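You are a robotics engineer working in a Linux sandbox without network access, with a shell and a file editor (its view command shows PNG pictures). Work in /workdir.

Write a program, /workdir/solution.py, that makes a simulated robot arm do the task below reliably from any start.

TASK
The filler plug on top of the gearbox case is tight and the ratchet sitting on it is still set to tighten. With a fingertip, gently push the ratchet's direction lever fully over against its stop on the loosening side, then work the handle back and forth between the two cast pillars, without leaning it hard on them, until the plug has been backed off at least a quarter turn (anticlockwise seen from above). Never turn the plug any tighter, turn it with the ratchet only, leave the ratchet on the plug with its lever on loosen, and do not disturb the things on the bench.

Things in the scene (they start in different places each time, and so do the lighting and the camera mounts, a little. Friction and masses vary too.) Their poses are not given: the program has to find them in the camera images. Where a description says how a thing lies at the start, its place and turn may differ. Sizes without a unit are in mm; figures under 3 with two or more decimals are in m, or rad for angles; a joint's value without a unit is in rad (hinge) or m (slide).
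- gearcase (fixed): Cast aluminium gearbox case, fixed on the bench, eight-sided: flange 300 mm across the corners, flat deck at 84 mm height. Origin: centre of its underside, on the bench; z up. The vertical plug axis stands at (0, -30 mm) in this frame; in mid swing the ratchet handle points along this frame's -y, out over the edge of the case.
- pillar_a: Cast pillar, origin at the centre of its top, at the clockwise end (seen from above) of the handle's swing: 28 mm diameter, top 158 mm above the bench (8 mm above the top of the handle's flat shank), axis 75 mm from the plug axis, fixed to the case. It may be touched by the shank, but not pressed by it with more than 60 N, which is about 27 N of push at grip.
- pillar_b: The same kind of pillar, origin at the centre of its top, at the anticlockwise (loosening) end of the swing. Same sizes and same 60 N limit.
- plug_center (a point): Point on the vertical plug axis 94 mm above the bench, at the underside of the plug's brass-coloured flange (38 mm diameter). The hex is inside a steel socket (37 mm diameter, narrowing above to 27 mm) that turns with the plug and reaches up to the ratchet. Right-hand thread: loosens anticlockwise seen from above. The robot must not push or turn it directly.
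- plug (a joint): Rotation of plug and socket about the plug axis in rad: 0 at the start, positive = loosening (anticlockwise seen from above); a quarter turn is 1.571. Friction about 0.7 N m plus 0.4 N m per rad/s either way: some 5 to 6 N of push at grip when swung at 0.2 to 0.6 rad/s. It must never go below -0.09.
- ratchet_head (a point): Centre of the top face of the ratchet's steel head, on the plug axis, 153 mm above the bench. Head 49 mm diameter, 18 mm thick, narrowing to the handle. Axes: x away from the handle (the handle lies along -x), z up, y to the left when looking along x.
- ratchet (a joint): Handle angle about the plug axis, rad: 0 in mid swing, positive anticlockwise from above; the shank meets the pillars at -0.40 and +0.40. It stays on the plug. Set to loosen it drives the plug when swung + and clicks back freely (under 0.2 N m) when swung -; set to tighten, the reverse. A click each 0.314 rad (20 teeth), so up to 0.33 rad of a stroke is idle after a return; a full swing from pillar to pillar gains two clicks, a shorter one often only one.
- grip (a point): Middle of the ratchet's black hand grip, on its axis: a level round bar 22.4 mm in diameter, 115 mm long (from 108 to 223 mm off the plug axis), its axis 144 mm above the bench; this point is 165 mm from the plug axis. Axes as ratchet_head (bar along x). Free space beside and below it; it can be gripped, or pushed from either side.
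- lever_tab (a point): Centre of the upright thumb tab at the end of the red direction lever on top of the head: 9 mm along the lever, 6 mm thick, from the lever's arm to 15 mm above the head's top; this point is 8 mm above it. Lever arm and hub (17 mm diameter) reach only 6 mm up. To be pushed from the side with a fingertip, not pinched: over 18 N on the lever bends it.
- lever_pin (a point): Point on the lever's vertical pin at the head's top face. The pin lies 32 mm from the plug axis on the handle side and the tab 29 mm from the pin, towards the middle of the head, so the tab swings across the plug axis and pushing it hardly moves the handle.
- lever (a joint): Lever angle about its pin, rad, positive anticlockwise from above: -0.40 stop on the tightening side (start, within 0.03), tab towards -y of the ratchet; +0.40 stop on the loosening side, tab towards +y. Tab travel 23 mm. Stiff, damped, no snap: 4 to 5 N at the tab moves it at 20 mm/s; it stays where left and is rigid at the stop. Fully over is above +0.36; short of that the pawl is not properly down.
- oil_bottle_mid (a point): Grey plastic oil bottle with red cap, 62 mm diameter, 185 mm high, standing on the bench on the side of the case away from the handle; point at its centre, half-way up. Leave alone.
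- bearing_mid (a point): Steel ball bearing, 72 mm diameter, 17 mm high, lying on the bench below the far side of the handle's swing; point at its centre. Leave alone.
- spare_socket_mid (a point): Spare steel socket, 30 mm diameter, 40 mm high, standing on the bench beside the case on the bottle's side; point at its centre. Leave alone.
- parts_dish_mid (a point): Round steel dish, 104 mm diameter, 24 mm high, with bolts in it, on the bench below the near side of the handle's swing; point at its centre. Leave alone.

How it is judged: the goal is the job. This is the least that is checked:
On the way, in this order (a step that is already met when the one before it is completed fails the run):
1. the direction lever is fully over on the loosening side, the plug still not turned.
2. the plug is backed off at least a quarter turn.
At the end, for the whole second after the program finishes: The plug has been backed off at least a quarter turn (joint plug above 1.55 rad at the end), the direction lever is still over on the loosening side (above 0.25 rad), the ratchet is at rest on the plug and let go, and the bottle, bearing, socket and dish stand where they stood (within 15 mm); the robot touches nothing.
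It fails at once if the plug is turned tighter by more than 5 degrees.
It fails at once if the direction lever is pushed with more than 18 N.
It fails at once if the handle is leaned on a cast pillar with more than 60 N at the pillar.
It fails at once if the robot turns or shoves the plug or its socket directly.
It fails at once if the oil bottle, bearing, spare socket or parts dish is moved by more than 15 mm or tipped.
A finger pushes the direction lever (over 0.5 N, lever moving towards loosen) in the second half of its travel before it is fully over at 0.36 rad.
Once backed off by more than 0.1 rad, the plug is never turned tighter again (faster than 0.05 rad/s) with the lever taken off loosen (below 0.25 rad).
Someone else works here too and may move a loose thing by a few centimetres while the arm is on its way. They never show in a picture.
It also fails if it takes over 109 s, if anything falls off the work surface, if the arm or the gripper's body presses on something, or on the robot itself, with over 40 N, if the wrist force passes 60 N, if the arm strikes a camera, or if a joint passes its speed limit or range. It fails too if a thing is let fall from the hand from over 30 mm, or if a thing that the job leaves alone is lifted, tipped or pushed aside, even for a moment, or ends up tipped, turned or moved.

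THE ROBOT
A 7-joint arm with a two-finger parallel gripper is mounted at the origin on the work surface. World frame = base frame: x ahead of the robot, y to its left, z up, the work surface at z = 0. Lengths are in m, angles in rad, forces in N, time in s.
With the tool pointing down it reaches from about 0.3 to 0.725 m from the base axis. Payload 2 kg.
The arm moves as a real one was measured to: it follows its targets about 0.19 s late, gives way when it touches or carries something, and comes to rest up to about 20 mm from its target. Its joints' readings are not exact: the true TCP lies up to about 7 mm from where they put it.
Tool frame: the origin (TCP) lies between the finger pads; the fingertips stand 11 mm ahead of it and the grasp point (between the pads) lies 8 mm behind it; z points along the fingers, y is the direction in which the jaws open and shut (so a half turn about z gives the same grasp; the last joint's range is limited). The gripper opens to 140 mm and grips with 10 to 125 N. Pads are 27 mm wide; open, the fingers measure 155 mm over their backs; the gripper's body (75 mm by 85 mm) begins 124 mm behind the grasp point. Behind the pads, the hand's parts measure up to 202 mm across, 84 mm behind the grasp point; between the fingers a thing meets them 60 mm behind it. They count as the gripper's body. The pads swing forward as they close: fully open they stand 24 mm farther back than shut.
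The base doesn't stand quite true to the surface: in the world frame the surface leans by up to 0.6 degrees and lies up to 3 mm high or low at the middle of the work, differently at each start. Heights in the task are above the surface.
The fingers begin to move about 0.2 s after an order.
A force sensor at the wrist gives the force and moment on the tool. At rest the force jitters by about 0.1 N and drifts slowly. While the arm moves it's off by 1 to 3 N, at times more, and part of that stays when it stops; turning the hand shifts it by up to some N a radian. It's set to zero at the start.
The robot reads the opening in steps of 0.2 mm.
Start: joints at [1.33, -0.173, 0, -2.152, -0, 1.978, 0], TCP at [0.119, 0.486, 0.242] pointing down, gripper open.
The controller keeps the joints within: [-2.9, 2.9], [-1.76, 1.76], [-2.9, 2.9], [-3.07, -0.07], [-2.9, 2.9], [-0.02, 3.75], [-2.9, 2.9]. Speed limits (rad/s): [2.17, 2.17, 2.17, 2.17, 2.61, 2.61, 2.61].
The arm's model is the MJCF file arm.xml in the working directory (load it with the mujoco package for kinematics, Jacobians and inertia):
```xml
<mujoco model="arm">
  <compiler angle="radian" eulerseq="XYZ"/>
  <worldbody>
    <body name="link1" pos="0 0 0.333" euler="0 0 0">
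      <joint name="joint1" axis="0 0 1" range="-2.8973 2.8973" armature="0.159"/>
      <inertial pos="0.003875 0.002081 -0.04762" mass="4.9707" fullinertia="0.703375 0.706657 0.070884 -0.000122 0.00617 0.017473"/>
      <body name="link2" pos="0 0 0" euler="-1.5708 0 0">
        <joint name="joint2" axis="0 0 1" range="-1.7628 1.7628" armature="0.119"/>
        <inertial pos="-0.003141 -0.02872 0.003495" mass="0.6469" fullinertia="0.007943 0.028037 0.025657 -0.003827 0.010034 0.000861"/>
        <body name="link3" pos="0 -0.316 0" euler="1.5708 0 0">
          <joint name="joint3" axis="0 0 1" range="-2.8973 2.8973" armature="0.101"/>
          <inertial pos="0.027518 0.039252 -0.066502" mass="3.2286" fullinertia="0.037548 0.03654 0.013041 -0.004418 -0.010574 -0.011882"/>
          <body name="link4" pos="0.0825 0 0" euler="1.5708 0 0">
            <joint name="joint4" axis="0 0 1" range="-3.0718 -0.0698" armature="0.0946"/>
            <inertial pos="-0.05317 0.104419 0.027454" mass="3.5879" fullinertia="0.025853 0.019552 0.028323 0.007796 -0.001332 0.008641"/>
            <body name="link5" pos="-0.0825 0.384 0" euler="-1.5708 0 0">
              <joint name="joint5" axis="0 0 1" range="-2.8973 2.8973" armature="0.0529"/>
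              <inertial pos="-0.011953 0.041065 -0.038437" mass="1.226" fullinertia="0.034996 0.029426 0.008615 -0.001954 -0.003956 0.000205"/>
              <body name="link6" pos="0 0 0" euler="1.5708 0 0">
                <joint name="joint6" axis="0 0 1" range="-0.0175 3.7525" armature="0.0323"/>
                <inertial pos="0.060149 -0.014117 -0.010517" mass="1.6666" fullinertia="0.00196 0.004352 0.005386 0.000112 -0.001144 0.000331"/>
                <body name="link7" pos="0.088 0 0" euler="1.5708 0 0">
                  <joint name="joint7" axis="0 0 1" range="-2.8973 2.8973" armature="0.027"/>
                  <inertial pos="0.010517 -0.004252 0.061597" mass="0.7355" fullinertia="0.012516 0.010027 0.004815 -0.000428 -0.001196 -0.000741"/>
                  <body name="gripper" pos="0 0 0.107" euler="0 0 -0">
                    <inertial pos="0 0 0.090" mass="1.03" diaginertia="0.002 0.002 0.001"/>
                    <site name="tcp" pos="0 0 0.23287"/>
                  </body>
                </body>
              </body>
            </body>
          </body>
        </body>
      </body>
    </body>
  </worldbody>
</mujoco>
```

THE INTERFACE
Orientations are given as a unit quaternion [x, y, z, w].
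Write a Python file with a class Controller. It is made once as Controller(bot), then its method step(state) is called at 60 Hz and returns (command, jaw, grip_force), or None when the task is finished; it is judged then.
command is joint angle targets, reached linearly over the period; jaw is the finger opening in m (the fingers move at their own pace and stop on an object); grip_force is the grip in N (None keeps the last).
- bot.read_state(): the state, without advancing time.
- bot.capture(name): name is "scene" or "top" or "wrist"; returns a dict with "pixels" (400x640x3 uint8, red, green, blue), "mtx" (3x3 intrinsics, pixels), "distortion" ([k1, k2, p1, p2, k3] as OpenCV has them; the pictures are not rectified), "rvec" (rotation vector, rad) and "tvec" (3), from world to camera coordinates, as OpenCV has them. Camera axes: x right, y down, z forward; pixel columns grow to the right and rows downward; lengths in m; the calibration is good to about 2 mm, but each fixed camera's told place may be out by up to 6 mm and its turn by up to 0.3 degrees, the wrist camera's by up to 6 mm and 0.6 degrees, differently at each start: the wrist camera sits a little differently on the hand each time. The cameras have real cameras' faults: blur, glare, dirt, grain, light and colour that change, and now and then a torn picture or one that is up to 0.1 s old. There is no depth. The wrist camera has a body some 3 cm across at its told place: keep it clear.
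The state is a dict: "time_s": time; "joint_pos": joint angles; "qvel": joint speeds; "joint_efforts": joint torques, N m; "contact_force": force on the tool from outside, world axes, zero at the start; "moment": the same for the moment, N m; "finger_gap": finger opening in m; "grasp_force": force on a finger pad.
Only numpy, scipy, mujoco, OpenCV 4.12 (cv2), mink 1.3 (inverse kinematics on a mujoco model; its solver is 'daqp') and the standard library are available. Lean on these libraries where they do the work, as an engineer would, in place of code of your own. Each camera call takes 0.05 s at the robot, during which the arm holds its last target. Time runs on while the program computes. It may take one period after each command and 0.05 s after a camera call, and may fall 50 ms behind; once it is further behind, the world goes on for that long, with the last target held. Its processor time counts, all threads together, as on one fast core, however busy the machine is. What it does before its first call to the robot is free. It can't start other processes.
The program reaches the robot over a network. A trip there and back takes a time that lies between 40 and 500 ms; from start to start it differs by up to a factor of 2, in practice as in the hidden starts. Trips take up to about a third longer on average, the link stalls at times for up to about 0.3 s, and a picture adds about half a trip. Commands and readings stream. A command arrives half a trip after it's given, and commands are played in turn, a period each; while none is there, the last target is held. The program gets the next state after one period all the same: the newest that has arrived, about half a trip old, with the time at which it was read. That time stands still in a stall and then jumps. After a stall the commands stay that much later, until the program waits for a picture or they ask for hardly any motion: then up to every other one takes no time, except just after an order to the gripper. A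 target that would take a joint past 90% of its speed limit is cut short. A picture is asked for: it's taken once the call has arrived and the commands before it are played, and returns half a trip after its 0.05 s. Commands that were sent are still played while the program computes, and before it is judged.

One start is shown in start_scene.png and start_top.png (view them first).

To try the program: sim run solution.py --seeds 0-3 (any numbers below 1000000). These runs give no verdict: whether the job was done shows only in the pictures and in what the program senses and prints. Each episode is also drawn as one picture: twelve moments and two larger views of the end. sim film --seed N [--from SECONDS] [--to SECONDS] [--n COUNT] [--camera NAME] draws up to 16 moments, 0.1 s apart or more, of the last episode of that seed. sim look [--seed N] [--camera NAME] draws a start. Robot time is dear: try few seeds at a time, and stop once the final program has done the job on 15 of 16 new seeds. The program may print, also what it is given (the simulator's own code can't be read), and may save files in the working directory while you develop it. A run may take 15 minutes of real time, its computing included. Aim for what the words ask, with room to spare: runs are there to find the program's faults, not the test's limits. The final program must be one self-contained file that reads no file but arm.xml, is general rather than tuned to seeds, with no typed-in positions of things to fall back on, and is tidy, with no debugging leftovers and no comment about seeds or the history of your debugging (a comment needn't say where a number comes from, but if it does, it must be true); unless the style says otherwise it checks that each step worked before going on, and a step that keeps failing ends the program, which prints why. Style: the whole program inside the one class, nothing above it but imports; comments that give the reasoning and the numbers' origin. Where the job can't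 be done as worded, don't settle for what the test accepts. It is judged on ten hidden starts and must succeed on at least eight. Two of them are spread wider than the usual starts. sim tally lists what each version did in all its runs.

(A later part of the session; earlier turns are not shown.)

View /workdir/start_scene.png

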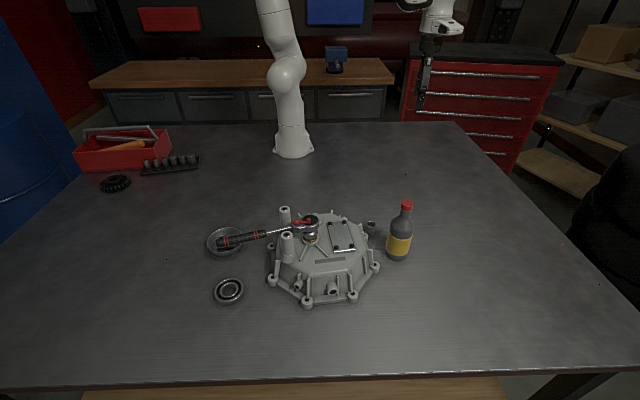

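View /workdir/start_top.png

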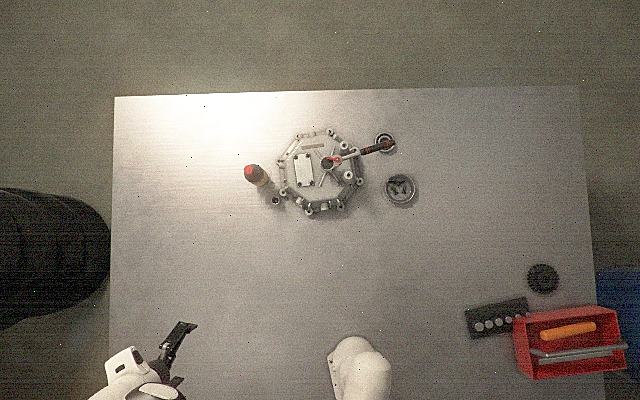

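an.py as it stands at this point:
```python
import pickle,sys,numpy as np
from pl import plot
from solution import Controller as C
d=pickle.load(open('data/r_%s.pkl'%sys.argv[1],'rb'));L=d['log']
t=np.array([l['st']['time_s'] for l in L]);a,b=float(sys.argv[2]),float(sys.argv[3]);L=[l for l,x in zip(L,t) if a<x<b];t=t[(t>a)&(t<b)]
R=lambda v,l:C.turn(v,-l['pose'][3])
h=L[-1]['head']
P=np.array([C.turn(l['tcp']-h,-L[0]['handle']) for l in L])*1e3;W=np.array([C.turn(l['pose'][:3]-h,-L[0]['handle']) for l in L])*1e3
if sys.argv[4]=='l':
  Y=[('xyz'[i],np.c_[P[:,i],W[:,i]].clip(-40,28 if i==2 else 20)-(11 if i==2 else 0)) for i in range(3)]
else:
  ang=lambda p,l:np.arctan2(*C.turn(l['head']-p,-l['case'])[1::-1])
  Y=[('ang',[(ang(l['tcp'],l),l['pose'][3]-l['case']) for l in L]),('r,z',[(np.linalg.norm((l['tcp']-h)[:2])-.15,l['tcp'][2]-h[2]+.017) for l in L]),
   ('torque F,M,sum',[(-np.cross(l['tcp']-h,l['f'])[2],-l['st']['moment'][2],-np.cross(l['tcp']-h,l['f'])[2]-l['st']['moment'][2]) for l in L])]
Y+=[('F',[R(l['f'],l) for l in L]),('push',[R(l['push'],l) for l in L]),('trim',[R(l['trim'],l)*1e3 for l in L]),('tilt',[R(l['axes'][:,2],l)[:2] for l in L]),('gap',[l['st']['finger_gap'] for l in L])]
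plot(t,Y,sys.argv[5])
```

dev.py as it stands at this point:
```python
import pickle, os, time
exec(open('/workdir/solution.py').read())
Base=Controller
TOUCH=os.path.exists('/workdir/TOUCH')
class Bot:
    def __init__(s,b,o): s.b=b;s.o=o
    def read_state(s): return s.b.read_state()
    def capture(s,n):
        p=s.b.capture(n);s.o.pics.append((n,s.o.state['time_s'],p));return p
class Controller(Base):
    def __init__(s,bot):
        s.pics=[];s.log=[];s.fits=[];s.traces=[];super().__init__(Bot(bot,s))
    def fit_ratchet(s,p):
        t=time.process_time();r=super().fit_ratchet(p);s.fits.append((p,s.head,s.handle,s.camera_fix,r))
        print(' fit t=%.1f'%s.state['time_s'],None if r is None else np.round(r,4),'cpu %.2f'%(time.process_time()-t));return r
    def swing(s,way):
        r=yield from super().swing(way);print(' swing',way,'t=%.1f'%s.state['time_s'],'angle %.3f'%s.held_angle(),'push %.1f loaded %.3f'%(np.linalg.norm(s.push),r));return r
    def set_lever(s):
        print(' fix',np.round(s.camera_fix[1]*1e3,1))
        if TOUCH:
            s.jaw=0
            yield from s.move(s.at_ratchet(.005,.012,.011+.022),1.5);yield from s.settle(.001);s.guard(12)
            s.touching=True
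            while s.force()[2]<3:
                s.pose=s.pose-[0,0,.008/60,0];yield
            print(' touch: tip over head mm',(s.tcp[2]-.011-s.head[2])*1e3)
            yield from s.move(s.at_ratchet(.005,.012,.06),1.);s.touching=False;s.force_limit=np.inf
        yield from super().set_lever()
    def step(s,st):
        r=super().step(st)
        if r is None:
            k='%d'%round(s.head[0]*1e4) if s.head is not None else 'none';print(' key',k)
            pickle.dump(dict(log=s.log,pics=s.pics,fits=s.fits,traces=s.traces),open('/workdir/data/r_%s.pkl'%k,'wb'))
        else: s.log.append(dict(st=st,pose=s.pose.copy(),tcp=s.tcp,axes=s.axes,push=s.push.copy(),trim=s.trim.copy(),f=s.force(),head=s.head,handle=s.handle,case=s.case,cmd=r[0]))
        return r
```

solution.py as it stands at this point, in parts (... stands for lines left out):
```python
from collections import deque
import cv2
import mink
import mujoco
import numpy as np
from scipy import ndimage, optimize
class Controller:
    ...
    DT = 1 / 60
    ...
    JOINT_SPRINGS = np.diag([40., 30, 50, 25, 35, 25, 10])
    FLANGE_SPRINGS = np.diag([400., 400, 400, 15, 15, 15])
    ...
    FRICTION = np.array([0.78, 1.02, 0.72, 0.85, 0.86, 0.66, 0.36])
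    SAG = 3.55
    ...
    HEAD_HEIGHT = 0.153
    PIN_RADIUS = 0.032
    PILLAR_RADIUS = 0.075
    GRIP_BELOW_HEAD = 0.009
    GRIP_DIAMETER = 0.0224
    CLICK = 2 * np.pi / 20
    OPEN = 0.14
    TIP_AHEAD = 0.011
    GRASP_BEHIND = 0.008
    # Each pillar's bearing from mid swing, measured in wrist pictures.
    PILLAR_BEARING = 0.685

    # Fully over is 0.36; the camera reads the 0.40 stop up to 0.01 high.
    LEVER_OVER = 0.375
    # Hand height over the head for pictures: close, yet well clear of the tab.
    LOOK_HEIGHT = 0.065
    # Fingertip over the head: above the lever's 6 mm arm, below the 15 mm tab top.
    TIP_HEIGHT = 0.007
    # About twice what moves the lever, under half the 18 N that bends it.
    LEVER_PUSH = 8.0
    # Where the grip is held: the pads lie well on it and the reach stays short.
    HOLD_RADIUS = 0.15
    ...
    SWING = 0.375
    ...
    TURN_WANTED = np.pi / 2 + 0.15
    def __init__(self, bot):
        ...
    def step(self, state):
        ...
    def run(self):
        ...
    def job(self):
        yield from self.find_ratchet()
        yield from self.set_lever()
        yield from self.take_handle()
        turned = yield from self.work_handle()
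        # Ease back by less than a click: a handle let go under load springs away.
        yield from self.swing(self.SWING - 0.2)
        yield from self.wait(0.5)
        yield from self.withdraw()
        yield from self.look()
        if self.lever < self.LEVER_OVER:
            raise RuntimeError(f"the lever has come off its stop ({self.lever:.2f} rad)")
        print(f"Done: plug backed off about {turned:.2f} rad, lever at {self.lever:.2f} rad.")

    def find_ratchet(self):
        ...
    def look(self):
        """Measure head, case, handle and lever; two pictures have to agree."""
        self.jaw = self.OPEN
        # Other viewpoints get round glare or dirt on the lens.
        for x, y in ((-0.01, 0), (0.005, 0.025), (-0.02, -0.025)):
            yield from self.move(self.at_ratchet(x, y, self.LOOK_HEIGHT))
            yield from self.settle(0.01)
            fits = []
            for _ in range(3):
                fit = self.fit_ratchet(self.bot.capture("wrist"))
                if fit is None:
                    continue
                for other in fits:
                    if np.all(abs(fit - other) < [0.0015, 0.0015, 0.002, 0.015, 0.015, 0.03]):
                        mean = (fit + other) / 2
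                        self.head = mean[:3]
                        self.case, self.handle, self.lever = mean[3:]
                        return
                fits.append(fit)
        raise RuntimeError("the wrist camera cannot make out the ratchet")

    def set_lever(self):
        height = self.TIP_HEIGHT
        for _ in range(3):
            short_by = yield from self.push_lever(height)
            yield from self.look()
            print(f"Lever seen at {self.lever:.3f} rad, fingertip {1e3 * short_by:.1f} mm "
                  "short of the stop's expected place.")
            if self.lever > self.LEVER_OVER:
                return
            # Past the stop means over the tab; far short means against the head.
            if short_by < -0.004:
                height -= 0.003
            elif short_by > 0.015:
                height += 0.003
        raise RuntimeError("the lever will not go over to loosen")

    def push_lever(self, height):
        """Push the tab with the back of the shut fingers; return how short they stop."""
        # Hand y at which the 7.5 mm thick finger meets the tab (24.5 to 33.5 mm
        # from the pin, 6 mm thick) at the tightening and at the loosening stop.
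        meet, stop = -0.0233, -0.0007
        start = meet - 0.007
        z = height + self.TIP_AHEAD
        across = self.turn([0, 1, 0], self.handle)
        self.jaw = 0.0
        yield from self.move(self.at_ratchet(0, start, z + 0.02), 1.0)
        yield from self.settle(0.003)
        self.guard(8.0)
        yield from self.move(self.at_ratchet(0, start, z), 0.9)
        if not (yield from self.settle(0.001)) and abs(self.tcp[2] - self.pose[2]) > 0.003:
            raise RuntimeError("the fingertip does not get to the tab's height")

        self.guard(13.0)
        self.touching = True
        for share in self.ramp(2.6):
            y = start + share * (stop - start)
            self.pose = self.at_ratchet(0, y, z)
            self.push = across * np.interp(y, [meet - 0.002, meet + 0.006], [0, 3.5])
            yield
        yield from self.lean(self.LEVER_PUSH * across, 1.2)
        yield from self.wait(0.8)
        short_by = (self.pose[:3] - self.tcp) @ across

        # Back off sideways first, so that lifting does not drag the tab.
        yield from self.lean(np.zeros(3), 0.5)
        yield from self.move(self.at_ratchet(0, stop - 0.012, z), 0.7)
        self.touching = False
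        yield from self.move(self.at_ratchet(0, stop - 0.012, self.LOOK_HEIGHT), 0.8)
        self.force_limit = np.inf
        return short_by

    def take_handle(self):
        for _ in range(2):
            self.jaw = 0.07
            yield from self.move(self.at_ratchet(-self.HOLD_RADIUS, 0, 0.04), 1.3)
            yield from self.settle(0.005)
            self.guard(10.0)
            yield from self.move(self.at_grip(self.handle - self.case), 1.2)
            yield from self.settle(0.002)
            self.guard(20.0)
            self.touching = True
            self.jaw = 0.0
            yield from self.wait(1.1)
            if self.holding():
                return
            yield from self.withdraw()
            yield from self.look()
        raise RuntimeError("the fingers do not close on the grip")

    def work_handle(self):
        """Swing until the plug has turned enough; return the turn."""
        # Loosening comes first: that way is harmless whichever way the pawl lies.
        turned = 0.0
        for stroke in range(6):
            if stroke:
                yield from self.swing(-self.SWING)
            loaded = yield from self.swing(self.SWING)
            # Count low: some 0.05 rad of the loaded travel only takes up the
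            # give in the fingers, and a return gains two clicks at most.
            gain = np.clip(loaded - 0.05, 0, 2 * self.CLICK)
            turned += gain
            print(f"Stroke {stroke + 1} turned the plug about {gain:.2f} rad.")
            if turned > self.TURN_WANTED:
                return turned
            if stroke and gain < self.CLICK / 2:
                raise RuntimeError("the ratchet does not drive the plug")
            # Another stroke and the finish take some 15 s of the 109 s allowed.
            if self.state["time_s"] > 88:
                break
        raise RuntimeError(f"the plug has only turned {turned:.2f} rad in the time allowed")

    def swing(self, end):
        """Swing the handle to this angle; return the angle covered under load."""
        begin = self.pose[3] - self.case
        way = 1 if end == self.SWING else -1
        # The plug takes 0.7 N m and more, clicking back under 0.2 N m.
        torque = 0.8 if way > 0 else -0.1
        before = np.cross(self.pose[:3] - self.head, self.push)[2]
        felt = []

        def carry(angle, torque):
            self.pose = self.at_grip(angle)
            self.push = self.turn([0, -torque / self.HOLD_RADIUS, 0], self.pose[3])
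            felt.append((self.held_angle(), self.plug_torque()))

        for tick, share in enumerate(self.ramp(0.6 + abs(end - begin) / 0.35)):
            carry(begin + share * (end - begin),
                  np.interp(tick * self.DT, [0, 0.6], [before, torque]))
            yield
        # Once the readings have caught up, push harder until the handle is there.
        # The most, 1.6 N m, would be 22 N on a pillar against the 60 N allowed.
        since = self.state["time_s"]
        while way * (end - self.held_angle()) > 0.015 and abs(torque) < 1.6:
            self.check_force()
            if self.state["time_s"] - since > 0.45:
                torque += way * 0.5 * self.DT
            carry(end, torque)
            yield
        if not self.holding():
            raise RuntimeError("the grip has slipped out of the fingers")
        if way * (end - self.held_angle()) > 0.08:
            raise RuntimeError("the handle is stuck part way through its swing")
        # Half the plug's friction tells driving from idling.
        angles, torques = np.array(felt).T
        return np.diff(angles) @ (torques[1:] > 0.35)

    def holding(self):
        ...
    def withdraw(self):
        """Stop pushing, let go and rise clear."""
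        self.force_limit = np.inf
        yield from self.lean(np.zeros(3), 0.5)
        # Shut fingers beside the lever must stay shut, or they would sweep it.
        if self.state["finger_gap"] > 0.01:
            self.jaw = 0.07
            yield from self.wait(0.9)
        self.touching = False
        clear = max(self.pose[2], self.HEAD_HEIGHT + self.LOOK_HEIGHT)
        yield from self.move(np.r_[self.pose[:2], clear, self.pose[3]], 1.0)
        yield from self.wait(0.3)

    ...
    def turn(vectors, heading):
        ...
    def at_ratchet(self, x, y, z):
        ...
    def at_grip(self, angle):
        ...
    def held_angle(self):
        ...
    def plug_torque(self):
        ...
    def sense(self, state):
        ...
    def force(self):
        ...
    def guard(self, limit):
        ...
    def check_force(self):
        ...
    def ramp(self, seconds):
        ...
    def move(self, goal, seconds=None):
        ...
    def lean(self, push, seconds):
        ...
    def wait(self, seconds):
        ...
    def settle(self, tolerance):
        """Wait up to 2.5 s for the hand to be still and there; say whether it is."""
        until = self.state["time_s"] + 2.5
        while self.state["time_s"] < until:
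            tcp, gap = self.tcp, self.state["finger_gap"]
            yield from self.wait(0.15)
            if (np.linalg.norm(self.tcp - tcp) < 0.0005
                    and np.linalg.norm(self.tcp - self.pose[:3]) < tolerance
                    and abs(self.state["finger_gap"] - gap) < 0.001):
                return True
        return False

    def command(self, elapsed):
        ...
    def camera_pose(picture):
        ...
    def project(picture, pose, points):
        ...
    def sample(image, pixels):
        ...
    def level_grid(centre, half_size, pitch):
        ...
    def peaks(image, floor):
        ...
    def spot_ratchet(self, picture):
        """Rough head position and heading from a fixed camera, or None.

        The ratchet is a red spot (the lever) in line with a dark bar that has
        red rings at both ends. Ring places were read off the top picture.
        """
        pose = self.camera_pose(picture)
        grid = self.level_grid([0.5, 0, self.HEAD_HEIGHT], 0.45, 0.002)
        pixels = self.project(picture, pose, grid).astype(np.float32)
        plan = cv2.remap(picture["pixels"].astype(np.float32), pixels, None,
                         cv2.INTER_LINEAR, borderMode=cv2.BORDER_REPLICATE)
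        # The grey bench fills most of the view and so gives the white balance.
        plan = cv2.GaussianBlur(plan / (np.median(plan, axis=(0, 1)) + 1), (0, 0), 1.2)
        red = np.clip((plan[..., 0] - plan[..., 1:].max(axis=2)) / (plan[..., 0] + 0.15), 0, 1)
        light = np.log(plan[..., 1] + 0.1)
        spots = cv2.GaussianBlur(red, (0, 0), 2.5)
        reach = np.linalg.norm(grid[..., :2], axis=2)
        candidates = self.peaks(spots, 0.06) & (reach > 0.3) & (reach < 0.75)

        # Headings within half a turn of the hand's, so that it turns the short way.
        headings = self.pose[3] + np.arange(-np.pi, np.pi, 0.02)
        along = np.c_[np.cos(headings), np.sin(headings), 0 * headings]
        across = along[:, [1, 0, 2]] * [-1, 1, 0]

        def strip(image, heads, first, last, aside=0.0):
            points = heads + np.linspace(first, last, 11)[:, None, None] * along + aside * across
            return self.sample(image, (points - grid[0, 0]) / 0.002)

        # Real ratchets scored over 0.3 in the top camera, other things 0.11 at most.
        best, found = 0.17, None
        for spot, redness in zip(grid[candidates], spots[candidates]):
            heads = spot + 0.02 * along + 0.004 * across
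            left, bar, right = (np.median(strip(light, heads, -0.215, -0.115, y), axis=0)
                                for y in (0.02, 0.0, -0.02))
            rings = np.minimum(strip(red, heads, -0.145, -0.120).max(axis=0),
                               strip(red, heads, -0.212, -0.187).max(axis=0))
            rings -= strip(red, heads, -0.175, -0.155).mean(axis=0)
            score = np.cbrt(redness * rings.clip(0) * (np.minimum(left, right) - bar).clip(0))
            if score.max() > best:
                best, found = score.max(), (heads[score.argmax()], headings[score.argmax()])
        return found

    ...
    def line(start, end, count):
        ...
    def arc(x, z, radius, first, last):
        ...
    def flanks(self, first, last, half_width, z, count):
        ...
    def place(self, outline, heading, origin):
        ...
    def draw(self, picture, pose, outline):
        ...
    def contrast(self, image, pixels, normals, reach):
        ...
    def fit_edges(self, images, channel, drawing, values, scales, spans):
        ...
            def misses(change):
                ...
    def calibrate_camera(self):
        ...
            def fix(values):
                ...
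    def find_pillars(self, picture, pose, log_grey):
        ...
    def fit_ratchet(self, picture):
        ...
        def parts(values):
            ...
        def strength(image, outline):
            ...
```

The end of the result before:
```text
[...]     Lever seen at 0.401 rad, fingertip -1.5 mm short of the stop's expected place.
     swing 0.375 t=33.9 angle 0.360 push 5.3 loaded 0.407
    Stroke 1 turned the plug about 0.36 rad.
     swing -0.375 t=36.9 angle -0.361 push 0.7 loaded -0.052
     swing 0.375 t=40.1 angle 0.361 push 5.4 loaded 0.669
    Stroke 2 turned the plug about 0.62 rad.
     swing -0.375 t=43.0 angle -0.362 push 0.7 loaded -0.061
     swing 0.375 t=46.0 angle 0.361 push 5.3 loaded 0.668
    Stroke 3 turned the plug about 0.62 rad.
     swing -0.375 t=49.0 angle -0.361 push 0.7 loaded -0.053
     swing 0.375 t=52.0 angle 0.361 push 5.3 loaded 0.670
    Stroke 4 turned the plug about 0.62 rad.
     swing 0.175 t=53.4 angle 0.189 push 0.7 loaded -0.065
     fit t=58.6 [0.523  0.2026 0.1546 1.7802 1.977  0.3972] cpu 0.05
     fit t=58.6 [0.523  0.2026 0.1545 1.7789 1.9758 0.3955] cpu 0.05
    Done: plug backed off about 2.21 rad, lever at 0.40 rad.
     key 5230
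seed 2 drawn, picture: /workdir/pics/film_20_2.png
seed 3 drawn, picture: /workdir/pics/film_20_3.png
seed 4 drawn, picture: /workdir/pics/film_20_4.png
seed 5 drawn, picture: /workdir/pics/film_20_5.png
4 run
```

```bash
cd /workdir; python an.py 5508 14 25 l pics/a.png; python an.py 5508 28 56 s pics/b.png; sim film --seed 2 --from 16 --to 23 --n 12 --camera wrist
```

View /workdir/pics/a.png

View /workdir/pics/b.png

```text
picture: /workdir/pics/part_0_2.png
```

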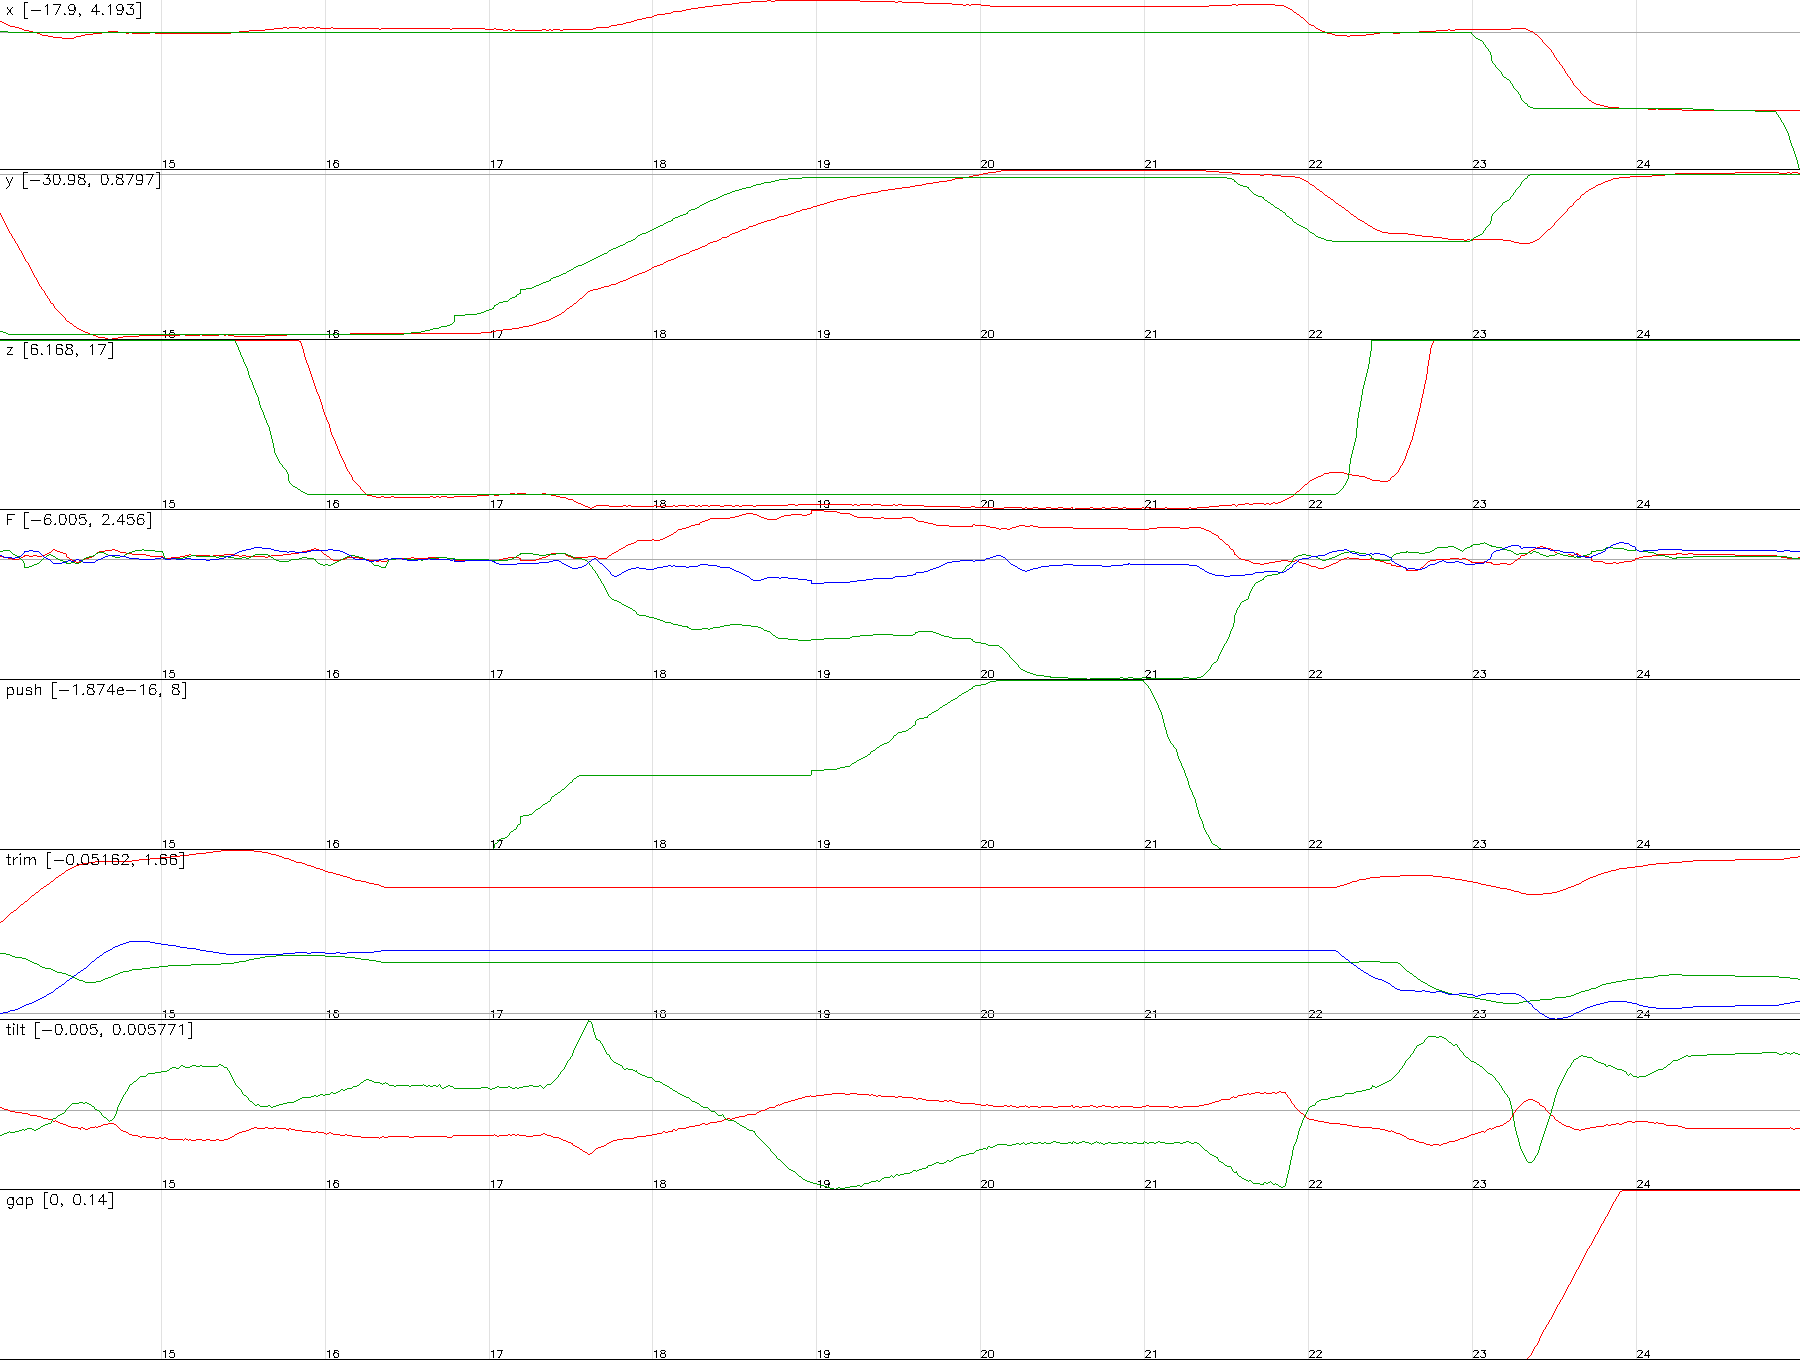

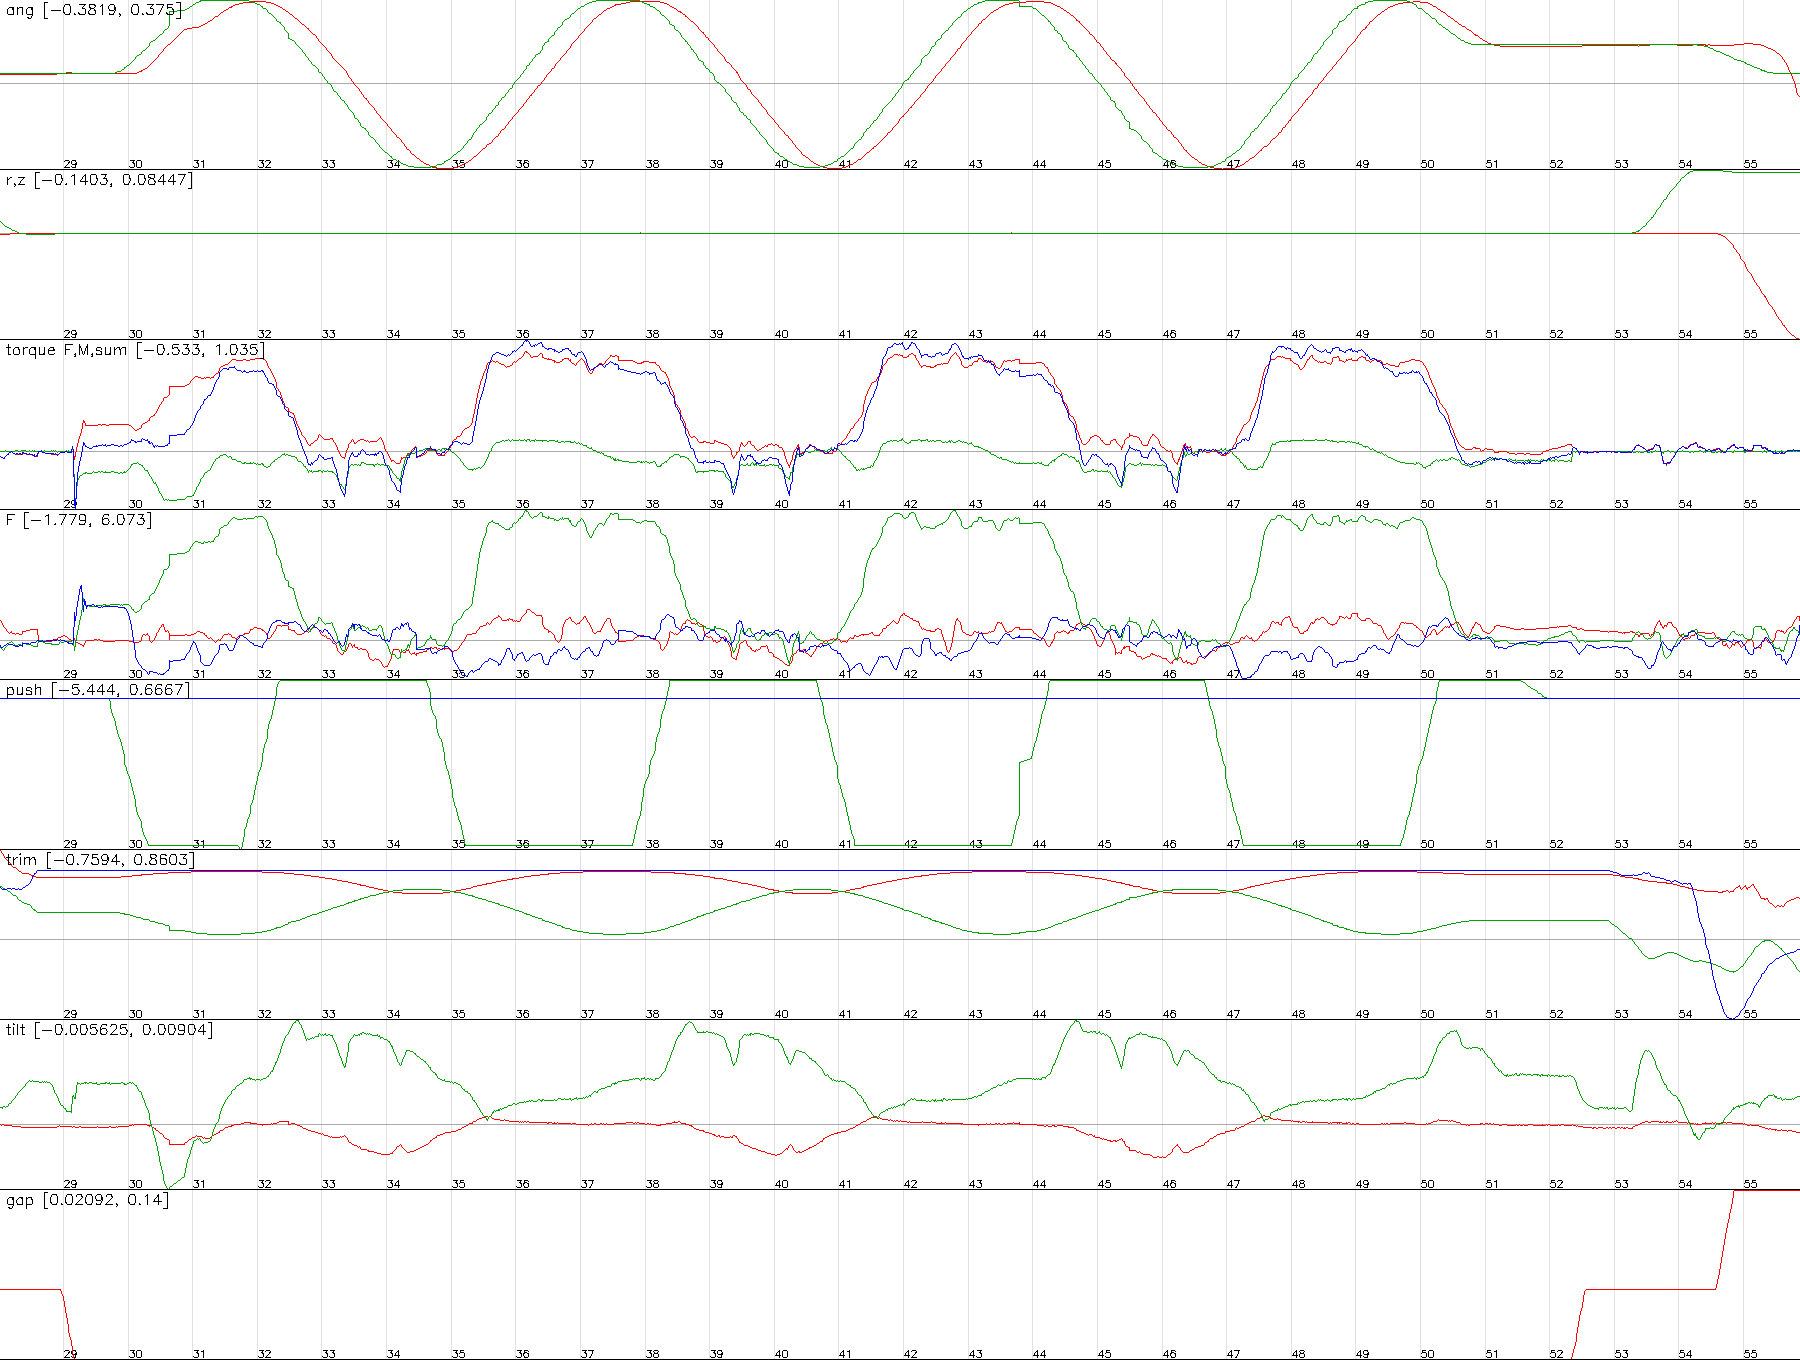

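View /workdir/pics/part_0_2.png

```bash
cd /workdir; rm TOUCH; python - <<'E'
s=open('solution.py').read()
def rep(a,b,n=1):
    global s
    assert s.count(a)==n,(a,s.count(a))
    s=s.replace(a,b)
rep("    # Fully over is 0.36; the camera reads the 0.40 stop up to 0.01 high.\n    LEVER_OVER = 0.375\n","")
rep("    CLICK = 2","    LEVER_OVER = 0.36\n    CLICK = 2")
rep('''        for _ in range(3):
            short_by = yield from self.push_lever(height)
            yield from self.look()
            print(f"Lever seen at {self.lever:.3f} rad, fingertip {1e3 * short_by:.1f} mm "
                  "short of the stop's expected place.")
            if self.lever > self.LEVER_OVER:
''','''        # The camera reads the lever to about 0.01 rad: a near thing earns a second push.
        for doubt in (0.015, 0.0, 0.0):
            short_by = yield from self.push_lever(height)
            yield from self.look()
            print(f"Lever pushed to {self.lever:.3f} rad.")
            if self.lever > self.LEVER_OVER + doubt:
''')
rep('''        yield from self.settle(0.003)
''','''        yield from self.settle(0.003)
        if self.state["finger_gap"] > 0.002:
            raise RuntimeError("the fingers do not shut")
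''')
rep('''        if not (yield from self.settle(0.001)) and abs(self.tcp[2] - self.pose[2]) > 0.003:
            raise RuntimeError("the fingertip does not get to the tab's height")

''','''        yield from self.settle(0.001)

        # Carry the lever over with about the force it needs, then lean it on its stop.
''')
rep('''            self.jaw = 0.0
            yield from self.wait(1.1)
''','''            # Close slowly: at their own pace the pads would slap the handle.
            for share in self.ramp(1.4):
                self.jaw = 0.06 * (1 - share)
                yield
            yield from self.wait(0.5)
''')
rep("            self.jaw = 0.07\n            yield from self.move(","            self.jaw = 0.06\n            yield from self.move(")
rep("            self.jaw = 0.07\n","            self.jaw = 0.06\n")
rep('''Wait up to 2.5 s for the hand to be still and there; say whether it is."""
        until = self.state["time_s"] + 2.5''','''Wait for the hand to be still and there; after 3 s, 3 mm more will do."""
        until = self.state["time_s"] + 3.0''')
rep('''                return True
        return False
''','''                return
        miss = np.linalg.norm(self.tcp - self.pose[:3])
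        if miss > tolerance + 0.003:
            raise RuntimeError(f"the hand stays {1e3 * miss:.0f} mm from where it is sent")
''')
rep("self.swing(self.SWING - 0.2)","self.swing(-1, self.SWING - 0.2)")
rep("self.swing(-self.SWING)","self.swing(-1, -self.SWING)")
rep("self.swing(self.SWING)","self.swing(+1, self.SWING)")
rep('''swing(self, end):
        """Swing the handle to this angle; return the angle covered under load."""''','''swing(self, way, end):
        """Swing to the angle end (way +1 loosens); return the angle covered under load."""''')
rep("        way = 1 if end == self.SWING else -1\n","")
rep("# Real ratchets scored over 0.3 in the top camera, other things 0.11 at most.","# In top pictures the ratchet scores about 0.4, other red things about 0.1.")
open('solution.py','w').write(s)
s=open('dev.py').read()
rep("def swing(s,way):","def swing(s,way,end):");rep("swing(way)","swing(way,end)")
open('dev.py','w').write(s)
E
sim run solution.py --seeds 100-103
```

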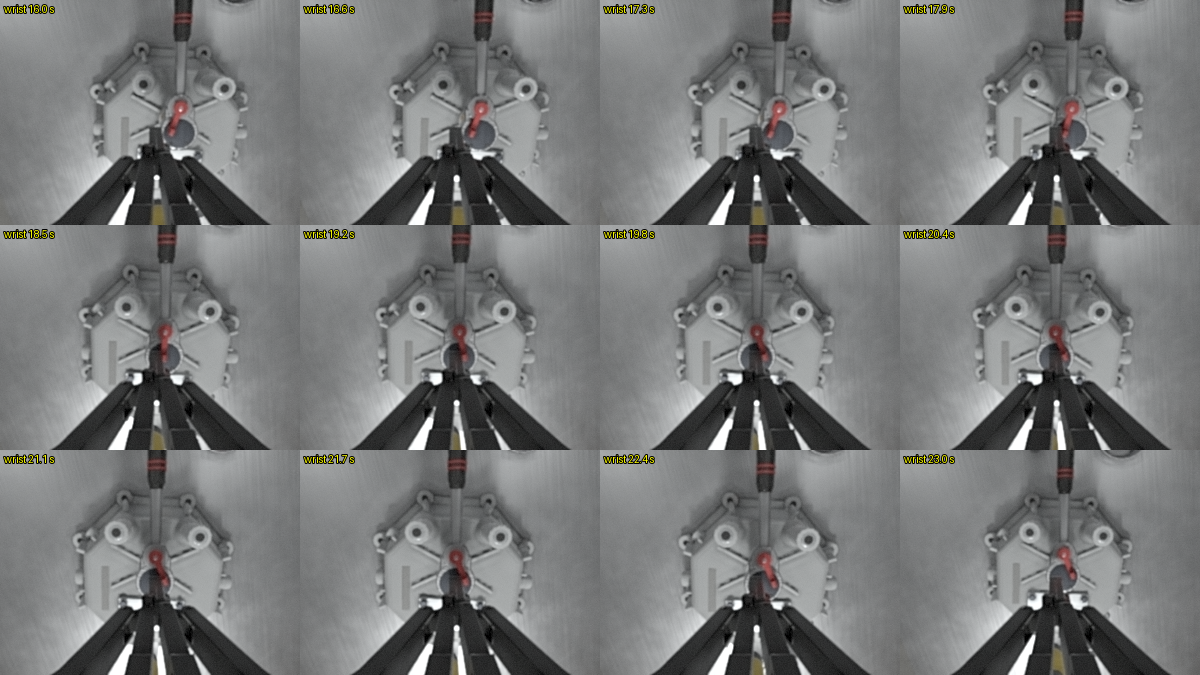

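```text
seed 100: ran (54.09 s)
  peaks (forces smoothed over 0.04 s; joint_speed as a share of its limit): {'wrist_N': 6.64, 'joint_speed': 0.39}
  printed:
    Lever pushed to 0.405 rad.
    Stroke 1 turned the plug about 0.04 rad.
    Stroke 2 turned the plug about 0.62 rad.
    Stroke 3 turned the plug about 0.62 rad.
    Stroke 4 turned the plug about 0.63 rad.
    Done: plug backed off about 1.92 rad, lever at 0.40 rad.
seed 101: ran (57.22 s, 0.07 s of it while the program computed)
  peaks (forces smoothed over 0.04 s; joint_speed as a share of its limit): {'wrist_N': 6.74, 'joint_speed': 0.41}
  printed:
    Lever pushed to 0.412 rad.
    Stroke 1 turned the plug about 0.34 rad.
    Stroke 2 turned the plug about 0.60 rad.
    Stroke 3 turned the plug about 0.61 rad.
    Stroke 4 turned the plug about 0.61 rad.
    Done: plug backed off about 2.17 rad, lever at 0.41 rad.
seed 102: ran (53.31 s)
  peaks (forces smoothed over 0.04 s; joint_speed as a share of its limit): {'wrist_N': 6.58, 'joint_speed': 0.37}
  printed:
    Lever pushed to 0.401 rad.
    Stroke 1 turned the plug about 0.05 rad.
    Stroke 2 turned the plug about 0.62 rad.
    Stroke 3 turned the plug about 0.63 rad.
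    Stroke 4 turned the plug about 0.61 rad.
    Done: plug backed off about 1.91 rad, lever at 0.40 rad.
seed 103: ran (53.3 s)
  peaks (forces smoothed over 0.04 s; joint_speed as a share of its limit): {'wrist_N': 6.88, 'joint_speed': 0.45}
  printed:
    Lever pushed to 0.409 rad.
    Stroke 1 turned the plug about 0.03 rad.
    Stroke 2 turned the plug about 0.61 rad.
    Stroke 3 turned the plug about 0.62 rad.
    Stroke 4 turned the plug about 0.61 rad.
    Done: plug backed off about 1.87 rad, lever at 0.41 rad.
seed 100 drawn, picture: /workdir/pics/film_24_100.png
seed 101 drawn, picture: /workdir/pics/film_24_101.png
seed 102 drawn, picture: /workdir/pics/film_24_102.png
seed 103 drawn, picture: /workdir/pics/film_24_103.png
4 run
```

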